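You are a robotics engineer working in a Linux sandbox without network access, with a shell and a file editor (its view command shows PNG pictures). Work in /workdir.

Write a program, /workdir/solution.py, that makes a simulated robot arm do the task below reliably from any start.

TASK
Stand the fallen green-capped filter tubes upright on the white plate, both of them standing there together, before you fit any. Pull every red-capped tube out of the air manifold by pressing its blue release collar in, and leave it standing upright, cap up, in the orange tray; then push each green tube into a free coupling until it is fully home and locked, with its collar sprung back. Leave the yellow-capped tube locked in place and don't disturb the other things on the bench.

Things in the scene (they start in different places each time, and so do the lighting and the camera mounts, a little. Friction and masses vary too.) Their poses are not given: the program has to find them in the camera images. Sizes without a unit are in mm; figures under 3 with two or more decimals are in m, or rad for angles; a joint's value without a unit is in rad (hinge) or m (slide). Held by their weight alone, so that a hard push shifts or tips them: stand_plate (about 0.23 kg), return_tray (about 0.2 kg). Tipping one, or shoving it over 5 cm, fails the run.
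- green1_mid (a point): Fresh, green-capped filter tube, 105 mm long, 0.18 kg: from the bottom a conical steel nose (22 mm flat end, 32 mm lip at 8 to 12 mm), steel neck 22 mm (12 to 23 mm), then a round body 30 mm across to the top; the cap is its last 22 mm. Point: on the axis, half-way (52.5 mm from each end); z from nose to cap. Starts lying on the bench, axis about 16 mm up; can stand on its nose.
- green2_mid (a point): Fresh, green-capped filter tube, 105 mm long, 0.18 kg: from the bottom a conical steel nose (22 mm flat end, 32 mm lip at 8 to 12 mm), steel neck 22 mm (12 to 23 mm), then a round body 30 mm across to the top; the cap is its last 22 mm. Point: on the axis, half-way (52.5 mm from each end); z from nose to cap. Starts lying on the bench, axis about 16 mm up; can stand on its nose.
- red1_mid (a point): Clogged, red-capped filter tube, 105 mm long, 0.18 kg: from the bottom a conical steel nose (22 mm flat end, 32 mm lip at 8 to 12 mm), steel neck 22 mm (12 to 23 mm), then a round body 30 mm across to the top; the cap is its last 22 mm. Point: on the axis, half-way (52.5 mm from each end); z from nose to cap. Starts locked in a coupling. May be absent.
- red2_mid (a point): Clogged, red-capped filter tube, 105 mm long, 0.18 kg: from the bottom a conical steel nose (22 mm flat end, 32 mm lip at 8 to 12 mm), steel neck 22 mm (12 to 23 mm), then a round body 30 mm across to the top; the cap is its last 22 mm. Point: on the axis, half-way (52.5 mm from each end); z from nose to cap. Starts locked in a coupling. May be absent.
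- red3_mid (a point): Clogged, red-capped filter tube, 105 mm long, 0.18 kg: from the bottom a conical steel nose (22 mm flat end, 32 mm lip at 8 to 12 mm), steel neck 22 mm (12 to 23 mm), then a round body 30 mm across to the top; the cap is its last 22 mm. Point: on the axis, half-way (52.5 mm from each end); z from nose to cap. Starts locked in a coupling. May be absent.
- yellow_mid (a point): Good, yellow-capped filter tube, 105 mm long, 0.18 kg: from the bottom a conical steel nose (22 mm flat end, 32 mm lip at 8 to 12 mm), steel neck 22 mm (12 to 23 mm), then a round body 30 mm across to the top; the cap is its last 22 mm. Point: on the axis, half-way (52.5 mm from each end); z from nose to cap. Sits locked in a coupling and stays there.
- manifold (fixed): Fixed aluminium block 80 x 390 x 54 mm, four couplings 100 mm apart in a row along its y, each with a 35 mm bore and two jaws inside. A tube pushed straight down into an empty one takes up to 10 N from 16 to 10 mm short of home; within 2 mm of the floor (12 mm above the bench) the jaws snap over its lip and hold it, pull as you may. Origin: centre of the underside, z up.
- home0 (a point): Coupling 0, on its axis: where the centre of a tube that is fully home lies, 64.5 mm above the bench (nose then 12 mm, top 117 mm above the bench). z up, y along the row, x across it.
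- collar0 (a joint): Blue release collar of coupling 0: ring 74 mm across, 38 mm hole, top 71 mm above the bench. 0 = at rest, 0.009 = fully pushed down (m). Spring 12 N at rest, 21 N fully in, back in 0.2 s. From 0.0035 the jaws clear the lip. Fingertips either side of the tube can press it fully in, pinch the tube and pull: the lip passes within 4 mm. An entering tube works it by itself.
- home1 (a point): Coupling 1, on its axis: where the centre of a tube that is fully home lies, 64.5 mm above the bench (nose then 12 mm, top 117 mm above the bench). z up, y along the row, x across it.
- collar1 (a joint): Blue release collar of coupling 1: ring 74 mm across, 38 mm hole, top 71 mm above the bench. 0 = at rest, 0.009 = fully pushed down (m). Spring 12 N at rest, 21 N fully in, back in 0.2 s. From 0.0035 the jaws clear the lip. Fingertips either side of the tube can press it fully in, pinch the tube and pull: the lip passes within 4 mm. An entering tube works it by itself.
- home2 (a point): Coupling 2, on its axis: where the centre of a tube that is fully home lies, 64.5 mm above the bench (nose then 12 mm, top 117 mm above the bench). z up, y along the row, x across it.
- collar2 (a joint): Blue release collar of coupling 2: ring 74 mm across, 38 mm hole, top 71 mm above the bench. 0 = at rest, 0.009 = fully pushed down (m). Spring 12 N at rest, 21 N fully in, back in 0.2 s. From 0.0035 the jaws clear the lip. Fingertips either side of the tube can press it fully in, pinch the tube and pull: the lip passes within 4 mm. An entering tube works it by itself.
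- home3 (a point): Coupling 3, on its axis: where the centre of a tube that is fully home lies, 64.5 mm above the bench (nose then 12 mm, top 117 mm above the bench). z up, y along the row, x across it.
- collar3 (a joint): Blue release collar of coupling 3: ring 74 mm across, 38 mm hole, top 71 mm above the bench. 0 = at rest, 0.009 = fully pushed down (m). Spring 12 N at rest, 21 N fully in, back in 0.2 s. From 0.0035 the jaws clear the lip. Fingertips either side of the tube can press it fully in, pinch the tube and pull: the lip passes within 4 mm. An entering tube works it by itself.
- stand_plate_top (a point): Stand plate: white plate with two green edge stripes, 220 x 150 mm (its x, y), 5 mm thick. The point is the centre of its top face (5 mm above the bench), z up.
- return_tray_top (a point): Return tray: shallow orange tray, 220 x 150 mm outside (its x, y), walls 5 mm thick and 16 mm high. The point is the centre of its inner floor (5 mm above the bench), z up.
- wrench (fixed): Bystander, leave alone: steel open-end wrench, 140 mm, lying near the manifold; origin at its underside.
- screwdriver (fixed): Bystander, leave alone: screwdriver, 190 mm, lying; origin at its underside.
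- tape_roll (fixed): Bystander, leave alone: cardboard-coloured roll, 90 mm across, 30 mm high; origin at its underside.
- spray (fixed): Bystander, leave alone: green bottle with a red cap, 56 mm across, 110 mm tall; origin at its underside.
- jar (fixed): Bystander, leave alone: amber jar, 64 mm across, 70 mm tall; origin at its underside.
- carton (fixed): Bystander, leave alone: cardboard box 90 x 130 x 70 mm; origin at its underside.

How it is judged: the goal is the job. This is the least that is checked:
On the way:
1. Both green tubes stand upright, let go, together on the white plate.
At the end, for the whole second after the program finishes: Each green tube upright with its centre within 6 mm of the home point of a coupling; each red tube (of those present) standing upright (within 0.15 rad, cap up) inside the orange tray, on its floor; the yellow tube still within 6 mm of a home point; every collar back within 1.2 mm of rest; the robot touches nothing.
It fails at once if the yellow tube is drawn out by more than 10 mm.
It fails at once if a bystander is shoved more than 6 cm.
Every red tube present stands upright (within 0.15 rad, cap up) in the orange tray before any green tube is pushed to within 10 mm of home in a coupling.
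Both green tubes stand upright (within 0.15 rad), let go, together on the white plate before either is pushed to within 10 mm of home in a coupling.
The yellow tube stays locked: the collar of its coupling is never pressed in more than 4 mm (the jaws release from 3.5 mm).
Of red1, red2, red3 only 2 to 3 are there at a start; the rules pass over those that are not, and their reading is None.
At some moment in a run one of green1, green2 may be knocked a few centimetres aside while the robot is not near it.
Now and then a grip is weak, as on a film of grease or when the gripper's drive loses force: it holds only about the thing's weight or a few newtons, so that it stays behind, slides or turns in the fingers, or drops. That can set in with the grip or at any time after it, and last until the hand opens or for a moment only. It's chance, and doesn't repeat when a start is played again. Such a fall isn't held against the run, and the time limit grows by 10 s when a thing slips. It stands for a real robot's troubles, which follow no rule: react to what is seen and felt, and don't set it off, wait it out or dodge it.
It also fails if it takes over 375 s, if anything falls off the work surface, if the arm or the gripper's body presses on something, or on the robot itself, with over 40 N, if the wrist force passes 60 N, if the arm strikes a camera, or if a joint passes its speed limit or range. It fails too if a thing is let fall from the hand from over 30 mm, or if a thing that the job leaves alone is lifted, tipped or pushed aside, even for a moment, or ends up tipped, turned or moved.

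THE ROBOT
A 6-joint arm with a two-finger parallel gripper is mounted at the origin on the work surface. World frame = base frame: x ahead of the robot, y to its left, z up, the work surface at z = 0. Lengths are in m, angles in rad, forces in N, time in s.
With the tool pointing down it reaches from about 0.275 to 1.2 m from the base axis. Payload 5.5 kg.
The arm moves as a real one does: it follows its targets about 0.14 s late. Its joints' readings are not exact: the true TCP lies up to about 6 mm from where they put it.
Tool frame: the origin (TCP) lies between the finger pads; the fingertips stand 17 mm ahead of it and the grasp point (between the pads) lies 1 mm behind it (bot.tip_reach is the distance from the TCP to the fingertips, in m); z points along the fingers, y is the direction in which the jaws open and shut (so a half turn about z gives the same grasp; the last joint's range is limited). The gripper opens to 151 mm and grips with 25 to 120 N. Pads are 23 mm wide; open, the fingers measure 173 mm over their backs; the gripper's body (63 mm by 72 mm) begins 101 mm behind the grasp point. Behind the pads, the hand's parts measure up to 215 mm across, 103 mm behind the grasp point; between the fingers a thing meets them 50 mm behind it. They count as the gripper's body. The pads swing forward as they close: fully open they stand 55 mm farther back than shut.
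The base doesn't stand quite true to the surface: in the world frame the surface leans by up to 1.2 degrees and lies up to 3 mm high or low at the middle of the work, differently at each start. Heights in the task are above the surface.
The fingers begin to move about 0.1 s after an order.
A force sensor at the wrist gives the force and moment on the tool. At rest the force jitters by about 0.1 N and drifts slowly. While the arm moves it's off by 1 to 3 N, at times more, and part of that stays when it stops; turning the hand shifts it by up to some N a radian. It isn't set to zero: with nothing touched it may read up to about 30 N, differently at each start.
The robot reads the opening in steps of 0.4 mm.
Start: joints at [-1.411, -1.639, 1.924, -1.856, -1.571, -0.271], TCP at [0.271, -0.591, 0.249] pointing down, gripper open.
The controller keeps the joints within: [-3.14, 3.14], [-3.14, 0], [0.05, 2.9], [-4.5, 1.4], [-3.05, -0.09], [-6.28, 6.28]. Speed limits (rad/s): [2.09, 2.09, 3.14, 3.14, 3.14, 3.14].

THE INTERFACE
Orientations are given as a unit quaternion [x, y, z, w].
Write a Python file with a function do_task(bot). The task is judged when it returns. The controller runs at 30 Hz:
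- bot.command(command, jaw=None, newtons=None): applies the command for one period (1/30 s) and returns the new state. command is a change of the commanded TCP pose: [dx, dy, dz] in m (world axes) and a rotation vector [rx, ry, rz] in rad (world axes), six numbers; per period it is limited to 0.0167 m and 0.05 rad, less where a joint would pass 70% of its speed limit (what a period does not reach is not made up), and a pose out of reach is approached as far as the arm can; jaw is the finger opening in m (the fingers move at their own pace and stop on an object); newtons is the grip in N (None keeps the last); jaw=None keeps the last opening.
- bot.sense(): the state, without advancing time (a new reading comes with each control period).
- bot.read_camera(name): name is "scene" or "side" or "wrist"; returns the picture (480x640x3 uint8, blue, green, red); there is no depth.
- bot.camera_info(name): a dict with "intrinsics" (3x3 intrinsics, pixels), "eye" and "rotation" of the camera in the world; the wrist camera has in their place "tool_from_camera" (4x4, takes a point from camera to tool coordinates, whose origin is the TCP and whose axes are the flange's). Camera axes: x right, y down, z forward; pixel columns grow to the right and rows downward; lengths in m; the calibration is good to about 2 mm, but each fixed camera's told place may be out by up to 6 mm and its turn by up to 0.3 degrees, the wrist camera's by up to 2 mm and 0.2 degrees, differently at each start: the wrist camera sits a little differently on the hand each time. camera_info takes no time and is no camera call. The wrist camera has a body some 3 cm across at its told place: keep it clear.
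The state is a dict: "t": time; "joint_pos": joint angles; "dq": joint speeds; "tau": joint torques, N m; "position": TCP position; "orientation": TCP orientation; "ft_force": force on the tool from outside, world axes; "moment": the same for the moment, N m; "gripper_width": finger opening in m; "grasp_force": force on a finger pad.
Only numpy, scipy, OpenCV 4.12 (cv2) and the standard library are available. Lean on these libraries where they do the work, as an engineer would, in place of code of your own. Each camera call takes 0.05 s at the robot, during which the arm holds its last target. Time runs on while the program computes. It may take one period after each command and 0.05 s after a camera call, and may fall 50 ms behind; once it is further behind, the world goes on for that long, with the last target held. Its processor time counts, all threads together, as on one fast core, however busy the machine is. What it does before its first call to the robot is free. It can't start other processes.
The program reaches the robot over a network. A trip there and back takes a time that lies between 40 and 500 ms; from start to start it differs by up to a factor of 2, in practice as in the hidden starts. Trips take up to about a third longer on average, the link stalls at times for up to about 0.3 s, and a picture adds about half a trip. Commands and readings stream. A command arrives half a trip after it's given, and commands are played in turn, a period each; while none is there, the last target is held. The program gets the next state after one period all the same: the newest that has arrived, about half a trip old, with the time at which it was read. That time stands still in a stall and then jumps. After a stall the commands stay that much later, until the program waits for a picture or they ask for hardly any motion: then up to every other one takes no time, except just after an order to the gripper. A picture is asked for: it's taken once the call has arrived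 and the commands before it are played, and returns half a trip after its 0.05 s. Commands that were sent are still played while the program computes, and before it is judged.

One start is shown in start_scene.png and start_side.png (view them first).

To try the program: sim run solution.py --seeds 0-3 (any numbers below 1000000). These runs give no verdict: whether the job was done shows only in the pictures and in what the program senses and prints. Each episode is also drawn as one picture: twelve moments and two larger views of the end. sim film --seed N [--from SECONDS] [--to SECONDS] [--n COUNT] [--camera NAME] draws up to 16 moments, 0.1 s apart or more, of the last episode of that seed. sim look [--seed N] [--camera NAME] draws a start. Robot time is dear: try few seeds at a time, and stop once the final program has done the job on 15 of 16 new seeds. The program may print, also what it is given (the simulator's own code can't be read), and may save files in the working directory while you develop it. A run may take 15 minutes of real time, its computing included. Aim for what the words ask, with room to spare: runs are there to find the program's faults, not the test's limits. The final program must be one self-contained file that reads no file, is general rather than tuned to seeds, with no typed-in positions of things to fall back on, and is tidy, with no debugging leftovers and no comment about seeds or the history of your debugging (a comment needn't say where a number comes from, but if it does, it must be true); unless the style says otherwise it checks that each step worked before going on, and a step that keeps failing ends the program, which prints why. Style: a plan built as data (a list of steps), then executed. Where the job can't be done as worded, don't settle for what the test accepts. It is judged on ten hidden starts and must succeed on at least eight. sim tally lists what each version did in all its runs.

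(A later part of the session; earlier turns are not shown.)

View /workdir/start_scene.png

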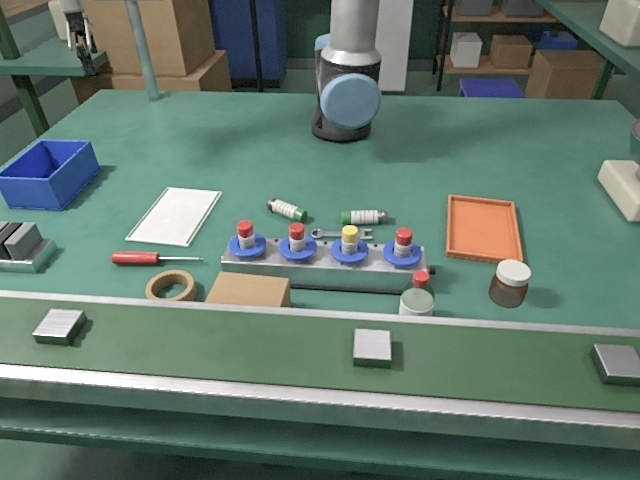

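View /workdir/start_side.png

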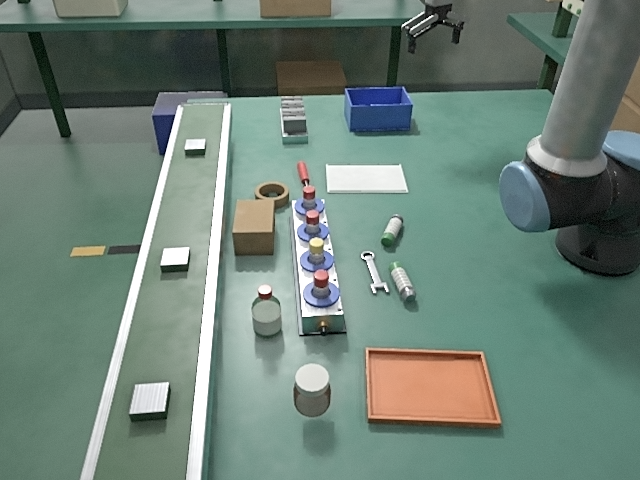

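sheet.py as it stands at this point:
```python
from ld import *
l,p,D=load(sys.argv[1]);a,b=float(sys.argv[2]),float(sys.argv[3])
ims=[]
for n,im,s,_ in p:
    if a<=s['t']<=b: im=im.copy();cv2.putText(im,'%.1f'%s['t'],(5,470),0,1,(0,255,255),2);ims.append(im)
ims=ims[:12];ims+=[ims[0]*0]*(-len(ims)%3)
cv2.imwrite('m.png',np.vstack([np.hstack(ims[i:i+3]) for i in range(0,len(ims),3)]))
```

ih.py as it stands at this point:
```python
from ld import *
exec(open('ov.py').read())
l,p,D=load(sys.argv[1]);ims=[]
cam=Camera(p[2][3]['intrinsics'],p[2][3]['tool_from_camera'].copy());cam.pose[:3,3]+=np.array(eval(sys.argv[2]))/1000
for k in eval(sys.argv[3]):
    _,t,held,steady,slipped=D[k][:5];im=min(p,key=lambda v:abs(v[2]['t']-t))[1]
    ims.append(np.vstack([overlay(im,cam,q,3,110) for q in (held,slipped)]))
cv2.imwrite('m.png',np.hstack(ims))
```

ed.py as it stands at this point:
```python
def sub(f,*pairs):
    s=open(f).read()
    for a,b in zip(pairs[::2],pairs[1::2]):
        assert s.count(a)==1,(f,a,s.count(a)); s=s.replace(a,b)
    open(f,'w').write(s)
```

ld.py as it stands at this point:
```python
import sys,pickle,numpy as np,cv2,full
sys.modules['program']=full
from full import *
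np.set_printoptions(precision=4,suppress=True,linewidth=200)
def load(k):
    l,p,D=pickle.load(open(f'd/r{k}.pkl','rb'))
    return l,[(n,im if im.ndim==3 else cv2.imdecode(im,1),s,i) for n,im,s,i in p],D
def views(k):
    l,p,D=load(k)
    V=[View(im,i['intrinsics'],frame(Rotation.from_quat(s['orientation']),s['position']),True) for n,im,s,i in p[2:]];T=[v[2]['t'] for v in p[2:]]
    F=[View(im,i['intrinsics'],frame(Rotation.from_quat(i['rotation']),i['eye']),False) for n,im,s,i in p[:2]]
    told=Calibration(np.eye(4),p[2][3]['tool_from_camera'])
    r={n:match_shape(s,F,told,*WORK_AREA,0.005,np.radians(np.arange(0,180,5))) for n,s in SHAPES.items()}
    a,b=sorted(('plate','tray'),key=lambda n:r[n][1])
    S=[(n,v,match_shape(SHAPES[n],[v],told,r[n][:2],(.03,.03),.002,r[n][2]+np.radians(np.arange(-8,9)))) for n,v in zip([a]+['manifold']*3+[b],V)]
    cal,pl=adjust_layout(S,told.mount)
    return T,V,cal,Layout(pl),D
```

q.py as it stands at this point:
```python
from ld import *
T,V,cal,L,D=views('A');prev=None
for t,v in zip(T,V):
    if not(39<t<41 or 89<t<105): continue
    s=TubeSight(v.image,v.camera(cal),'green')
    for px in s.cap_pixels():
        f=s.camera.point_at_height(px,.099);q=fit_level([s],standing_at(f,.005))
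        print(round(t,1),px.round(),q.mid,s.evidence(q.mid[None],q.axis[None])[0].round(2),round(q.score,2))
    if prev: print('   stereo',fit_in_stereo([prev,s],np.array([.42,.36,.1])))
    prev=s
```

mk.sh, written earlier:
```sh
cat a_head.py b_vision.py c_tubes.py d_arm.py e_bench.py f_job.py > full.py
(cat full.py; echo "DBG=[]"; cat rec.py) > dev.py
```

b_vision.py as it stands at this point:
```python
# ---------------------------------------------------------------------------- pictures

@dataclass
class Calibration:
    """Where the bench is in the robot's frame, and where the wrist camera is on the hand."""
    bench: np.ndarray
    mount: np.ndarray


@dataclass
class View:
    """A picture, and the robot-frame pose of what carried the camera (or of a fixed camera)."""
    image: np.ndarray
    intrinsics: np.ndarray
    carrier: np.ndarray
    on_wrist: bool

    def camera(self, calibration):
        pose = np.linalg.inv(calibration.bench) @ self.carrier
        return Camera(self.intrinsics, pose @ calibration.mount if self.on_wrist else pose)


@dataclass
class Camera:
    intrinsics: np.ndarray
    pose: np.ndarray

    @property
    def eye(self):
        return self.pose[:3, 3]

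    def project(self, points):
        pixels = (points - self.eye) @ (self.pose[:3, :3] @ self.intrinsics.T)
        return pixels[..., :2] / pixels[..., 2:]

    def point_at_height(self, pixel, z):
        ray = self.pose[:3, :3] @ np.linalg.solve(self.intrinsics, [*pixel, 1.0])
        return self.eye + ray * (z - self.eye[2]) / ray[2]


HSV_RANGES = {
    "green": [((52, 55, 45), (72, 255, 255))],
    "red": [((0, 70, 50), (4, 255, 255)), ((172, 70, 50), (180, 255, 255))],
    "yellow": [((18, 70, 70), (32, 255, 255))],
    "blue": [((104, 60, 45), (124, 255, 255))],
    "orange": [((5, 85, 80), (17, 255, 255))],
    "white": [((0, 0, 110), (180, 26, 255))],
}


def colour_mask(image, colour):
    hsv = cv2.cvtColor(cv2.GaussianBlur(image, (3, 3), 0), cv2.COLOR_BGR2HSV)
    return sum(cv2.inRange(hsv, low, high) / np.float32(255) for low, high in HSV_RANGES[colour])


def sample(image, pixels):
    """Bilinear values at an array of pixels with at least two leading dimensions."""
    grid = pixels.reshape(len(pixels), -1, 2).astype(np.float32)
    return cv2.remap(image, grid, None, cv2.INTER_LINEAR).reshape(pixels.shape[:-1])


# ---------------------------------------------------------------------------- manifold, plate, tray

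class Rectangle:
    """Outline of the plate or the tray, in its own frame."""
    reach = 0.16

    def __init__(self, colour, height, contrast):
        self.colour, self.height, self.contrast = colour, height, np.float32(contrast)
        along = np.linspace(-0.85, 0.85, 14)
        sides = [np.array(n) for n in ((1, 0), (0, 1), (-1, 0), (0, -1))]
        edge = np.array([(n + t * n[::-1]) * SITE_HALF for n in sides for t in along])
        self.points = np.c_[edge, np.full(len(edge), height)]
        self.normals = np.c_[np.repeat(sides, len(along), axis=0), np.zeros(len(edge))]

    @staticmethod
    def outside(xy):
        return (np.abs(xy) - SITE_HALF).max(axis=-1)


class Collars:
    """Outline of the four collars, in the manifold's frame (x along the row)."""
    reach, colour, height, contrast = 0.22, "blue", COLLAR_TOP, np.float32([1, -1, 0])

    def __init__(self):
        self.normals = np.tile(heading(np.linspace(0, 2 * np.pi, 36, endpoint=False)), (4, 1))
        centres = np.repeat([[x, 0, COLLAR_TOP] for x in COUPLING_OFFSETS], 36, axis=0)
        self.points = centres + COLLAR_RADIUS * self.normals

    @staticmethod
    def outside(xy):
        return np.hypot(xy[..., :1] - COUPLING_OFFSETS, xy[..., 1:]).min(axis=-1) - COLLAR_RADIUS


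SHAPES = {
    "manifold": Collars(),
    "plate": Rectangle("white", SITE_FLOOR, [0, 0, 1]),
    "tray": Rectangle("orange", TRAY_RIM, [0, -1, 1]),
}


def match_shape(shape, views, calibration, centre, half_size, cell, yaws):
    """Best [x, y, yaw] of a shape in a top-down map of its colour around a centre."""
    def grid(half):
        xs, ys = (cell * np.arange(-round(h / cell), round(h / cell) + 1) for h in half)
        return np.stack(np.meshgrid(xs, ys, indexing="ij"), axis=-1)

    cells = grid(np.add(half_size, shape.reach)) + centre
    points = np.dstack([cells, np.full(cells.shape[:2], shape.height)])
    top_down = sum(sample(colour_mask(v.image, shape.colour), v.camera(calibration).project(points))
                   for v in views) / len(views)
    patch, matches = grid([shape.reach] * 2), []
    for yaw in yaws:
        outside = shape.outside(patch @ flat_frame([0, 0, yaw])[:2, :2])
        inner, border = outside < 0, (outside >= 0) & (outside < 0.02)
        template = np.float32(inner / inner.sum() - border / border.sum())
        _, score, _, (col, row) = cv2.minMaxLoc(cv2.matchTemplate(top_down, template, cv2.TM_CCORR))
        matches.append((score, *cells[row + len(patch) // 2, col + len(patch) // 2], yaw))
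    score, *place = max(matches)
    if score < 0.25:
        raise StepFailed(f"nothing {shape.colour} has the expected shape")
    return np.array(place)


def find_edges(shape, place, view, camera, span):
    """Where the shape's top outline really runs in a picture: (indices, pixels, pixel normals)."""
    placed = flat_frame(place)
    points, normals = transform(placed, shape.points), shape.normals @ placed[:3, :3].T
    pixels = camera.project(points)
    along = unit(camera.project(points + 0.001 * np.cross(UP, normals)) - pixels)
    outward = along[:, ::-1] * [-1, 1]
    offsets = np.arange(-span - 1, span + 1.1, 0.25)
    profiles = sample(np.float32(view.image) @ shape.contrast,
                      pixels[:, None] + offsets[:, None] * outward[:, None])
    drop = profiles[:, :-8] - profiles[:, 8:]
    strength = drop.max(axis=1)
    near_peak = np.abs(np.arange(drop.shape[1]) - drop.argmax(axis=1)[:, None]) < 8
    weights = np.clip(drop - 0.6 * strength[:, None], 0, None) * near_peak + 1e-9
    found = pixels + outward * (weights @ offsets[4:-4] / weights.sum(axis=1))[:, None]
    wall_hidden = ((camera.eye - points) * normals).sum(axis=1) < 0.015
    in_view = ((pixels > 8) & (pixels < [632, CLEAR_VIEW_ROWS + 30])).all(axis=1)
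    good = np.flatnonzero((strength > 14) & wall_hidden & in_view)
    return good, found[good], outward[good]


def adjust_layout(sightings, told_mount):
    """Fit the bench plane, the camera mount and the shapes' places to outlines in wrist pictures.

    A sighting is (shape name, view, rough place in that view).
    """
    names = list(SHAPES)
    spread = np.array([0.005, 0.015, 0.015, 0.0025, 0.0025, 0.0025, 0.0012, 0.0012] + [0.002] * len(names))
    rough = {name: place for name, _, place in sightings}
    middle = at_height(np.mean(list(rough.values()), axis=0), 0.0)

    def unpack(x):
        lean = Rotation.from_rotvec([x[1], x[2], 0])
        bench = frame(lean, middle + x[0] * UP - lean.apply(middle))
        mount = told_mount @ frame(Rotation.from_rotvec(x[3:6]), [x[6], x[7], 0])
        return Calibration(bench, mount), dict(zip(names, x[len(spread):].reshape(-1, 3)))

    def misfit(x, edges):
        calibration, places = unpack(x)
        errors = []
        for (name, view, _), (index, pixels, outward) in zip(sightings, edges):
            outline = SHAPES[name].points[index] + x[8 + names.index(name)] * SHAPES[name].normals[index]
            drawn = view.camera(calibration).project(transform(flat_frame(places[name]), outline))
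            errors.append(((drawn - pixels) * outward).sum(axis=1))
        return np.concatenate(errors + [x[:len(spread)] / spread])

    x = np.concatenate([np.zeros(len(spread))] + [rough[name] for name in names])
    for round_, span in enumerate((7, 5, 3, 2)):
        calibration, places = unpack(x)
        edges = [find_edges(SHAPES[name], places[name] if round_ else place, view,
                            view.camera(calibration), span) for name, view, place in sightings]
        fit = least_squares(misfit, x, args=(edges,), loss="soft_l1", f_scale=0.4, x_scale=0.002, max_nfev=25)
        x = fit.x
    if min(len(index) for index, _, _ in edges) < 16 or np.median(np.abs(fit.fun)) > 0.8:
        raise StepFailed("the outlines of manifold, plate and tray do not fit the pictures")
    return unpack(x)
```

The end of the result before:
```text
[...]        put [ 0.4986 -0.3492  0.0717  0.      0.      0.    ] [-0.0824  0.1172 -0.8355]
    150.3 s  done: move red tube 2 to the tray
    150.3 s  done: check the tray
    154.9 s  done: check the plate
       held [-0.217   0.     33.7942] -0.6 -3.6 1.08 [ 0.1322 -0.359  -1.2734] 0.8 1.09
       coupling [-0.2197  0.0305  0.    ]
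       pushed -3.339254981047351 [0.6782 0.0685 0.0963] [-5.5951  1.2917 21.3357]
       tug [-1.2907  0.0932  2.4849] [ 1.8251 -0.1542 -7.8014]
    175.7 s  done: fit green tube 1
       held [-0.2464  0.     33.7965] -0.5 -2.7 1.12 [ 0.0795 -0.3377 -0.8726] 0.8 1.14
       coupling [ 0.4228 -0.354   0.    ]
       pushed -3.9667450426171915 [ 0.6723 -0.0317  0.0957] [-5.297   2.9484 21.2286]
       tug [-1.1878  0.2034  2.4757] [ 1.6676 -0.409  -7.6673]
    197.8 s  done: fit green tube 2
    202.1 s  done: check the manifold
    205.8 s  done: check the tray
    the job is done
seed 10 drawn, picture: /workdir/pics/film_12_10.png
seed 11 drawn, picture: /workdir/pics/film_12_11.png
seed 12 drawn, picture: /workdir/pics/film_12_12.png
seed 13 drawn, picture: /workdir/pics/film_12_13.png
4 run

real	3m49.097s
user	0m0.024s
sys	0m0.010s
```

```bash
cd /workdir; python3 sheet.py 0402 15 50; cp m.png m1.png; python3 ih.py 0402 " -.23,-.58,-.08" 0, ; cp m.png a.png;  python3 ih.py 3838 1.06,.2,.36 0,2; cp m.png b.png; python3 -c "
import cv2,numpy as np
cv2.imwrite('m.png',np.hstack([cv2.imread('a.png'),cv2.imread('b.png')]))"; sim film --seed 13 --from 34 --to 70 --n 16 --camera side
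```

```text
picture: /workdir/pics/part_4_13.png
```

View /workdir/m1.png

View /workdir/m.png

View /workdir/pics/part_4_13.png

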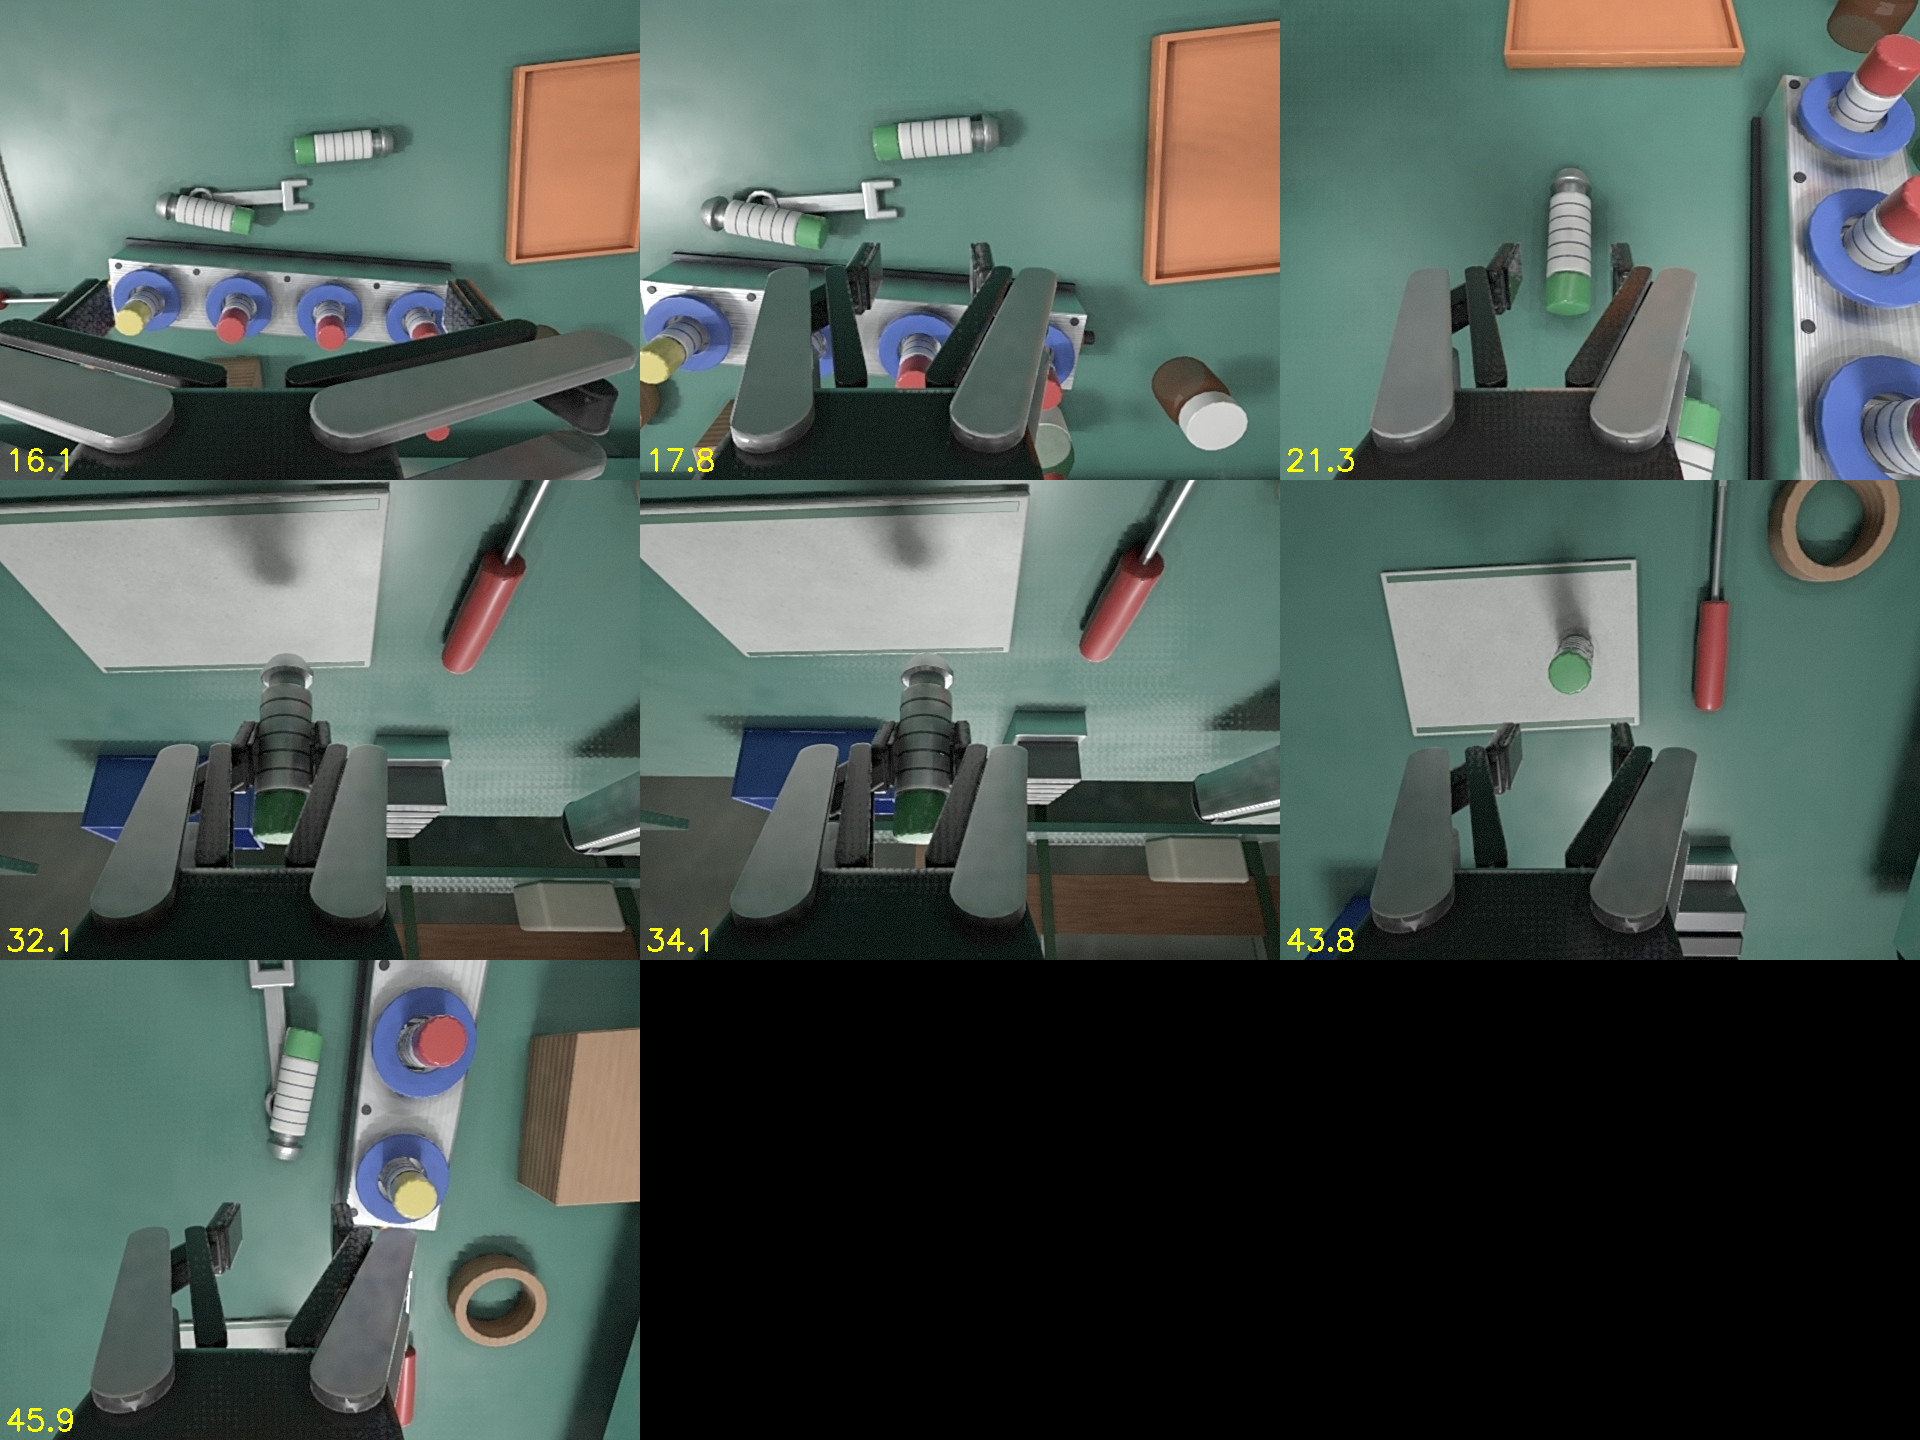

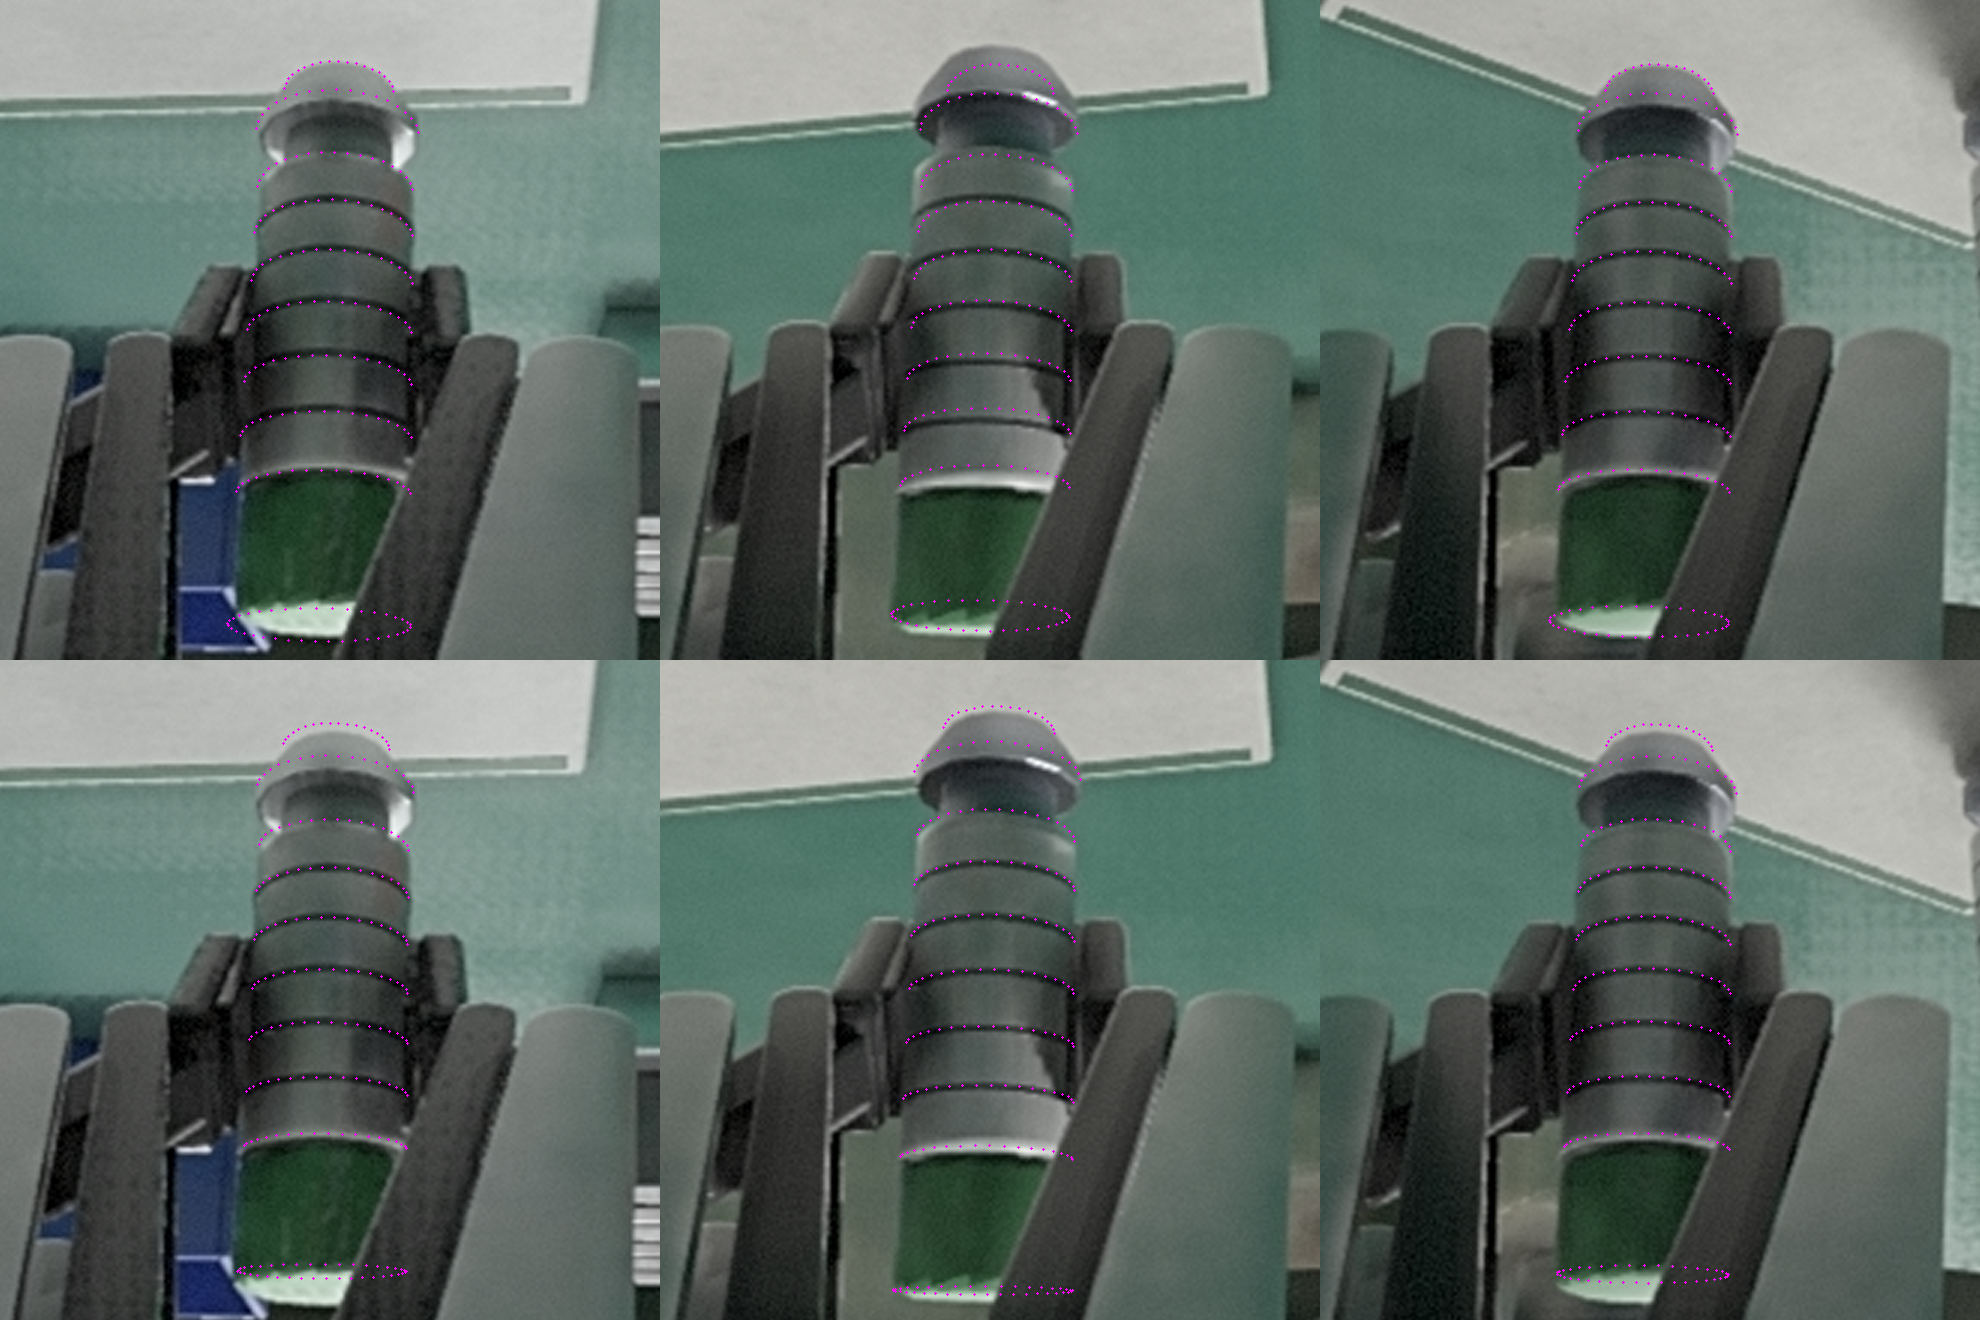

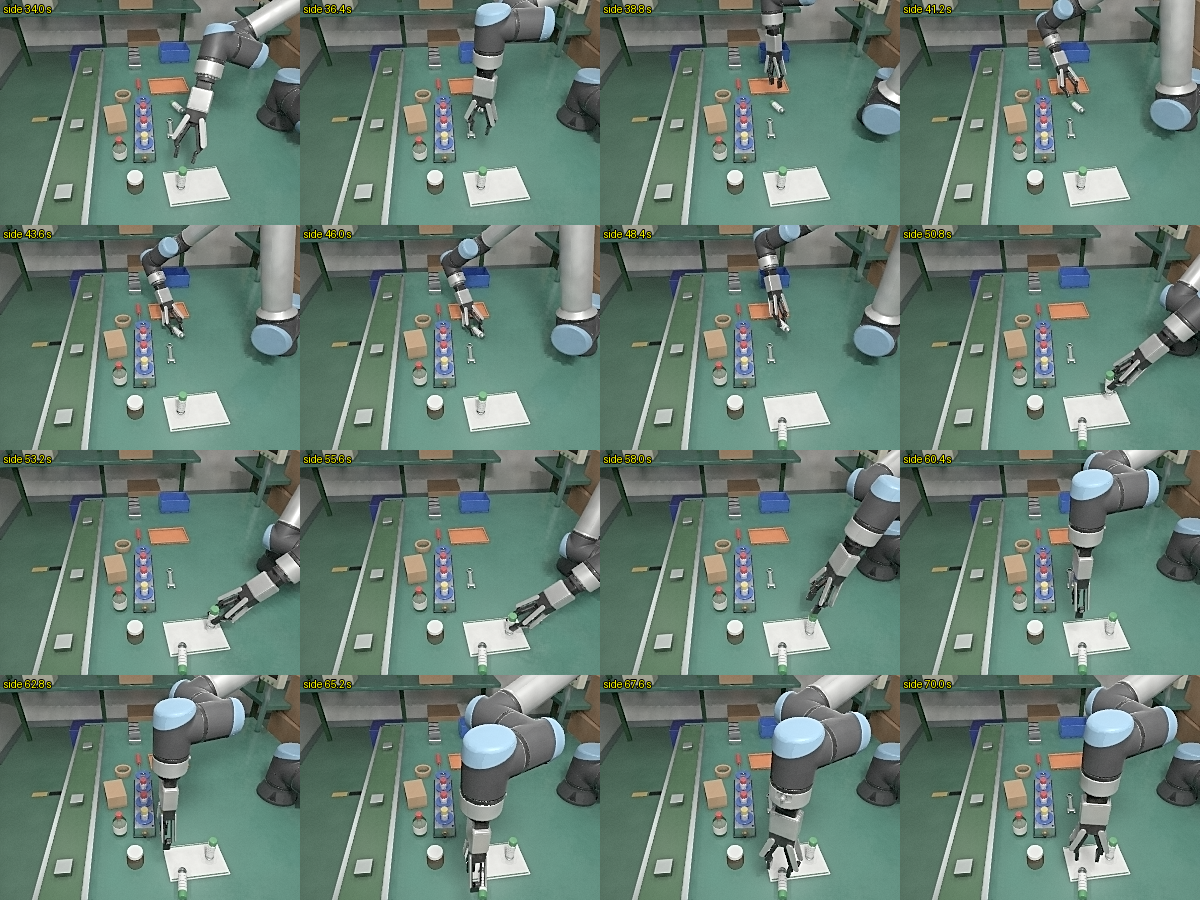

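```bash
cd /workdir; python3 - <<'E'
from ed import sub
sub('b_vision.py','''"green": [((52, 55, 45), (72, 255, 255))],''','''"green": [((52, 55, 30), (72, 255, 255)), ((52, 24, 175), (72, 255, 255))],''',
'''((172, 70, 50), (180, 255, 255))],''','''((172, 70, 50), (180, 255, 255)),
            ((0, 45, 200), (4, 255, 255)), ((172, 45, 200), (180, 255, 255))],''',
'''    "white": [''','''    "bench": [((73, 12, 30), (95, 255, 255))],
    "white": [''',
"    return sum(cv2.inRange(hsv, low, high) / np.float32(255) for low, high in HSV_RANGES[colour])",
"    return np.float32(np.any([cv2.inRange(hsv, low, high) for low, high in HSV_RANGES[colour]], axis=0))")
E
sh mk.sh; cat > q.py <<'E'
from ld import *
full.DBG=[]
for k in '0402 3838 0265 4508'.split():
    T,V,cal,L,D=views(k);seen=0
    for d in D:
        t,held=d[1],d[2]
        if abs(held.axis[2])>.95 or abs(held.mid[1])>1e-6: continue
        v=V[np.argmin(abs(np.array(T)-t))];print(k,end='')
        fit_in_hand(TubeSight(v.image,Camera(v.intrinsics,cal.mount),'green'),held)
E
python3 q.py
```

```text
0402   held [ 1.5107 -0.      4.8416] 0.6 2.8 1.22 [-2.4086 -0.4124 11.0823] 5.8 1.25
3838   held [-2.2293  0.     10.0362] -0.6 -15.5 1.18 [ 4.0057  0.409  -8.3711] 4.5 1.32
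3838   held [-1.1467 -0.      7.6407] 0.2 0.5 1.18 [0.0977 0.11   1.3359] 1.8 1.19
0265   held [-1.5603  0.      7.9137] -1.5 2.0 1.34 [-2.2484 -0.5214  0.1713] -2.7 1.4
0265   held [ 2.6233 -0.      3.2484] 0.0 0.1 1.69 [-3.6794 -0.961   6.6541] -3.7 1.73
0265   held [-0.5615 -0.      6.8379] 0.4 1.6 1.22 [-1.6364 -0.8152  8.5877] 5.8 1.24
4508   held [-0.6928  0.      7.0552] -1.7 1.1 1.18 [-1.7581  0.127  -0.7545] -1.0 1.19
4508   held [ 0.6378 -0.      5.8219] 0.3 2.0 1.25 [-0.4165  0.0172  2.3583] 1.1 1.26
4508   held [2.6656 0.     4.4745] -0.7 0.2 1.86 [-1.5394 -0.8684  1.4827] -0.9 1.87
4508   held [-0.7217  0.      7.08  ] 0.3 -0.7 1.29 [ 0.4098 -0.193   0.2217] 1.2 1.31
```

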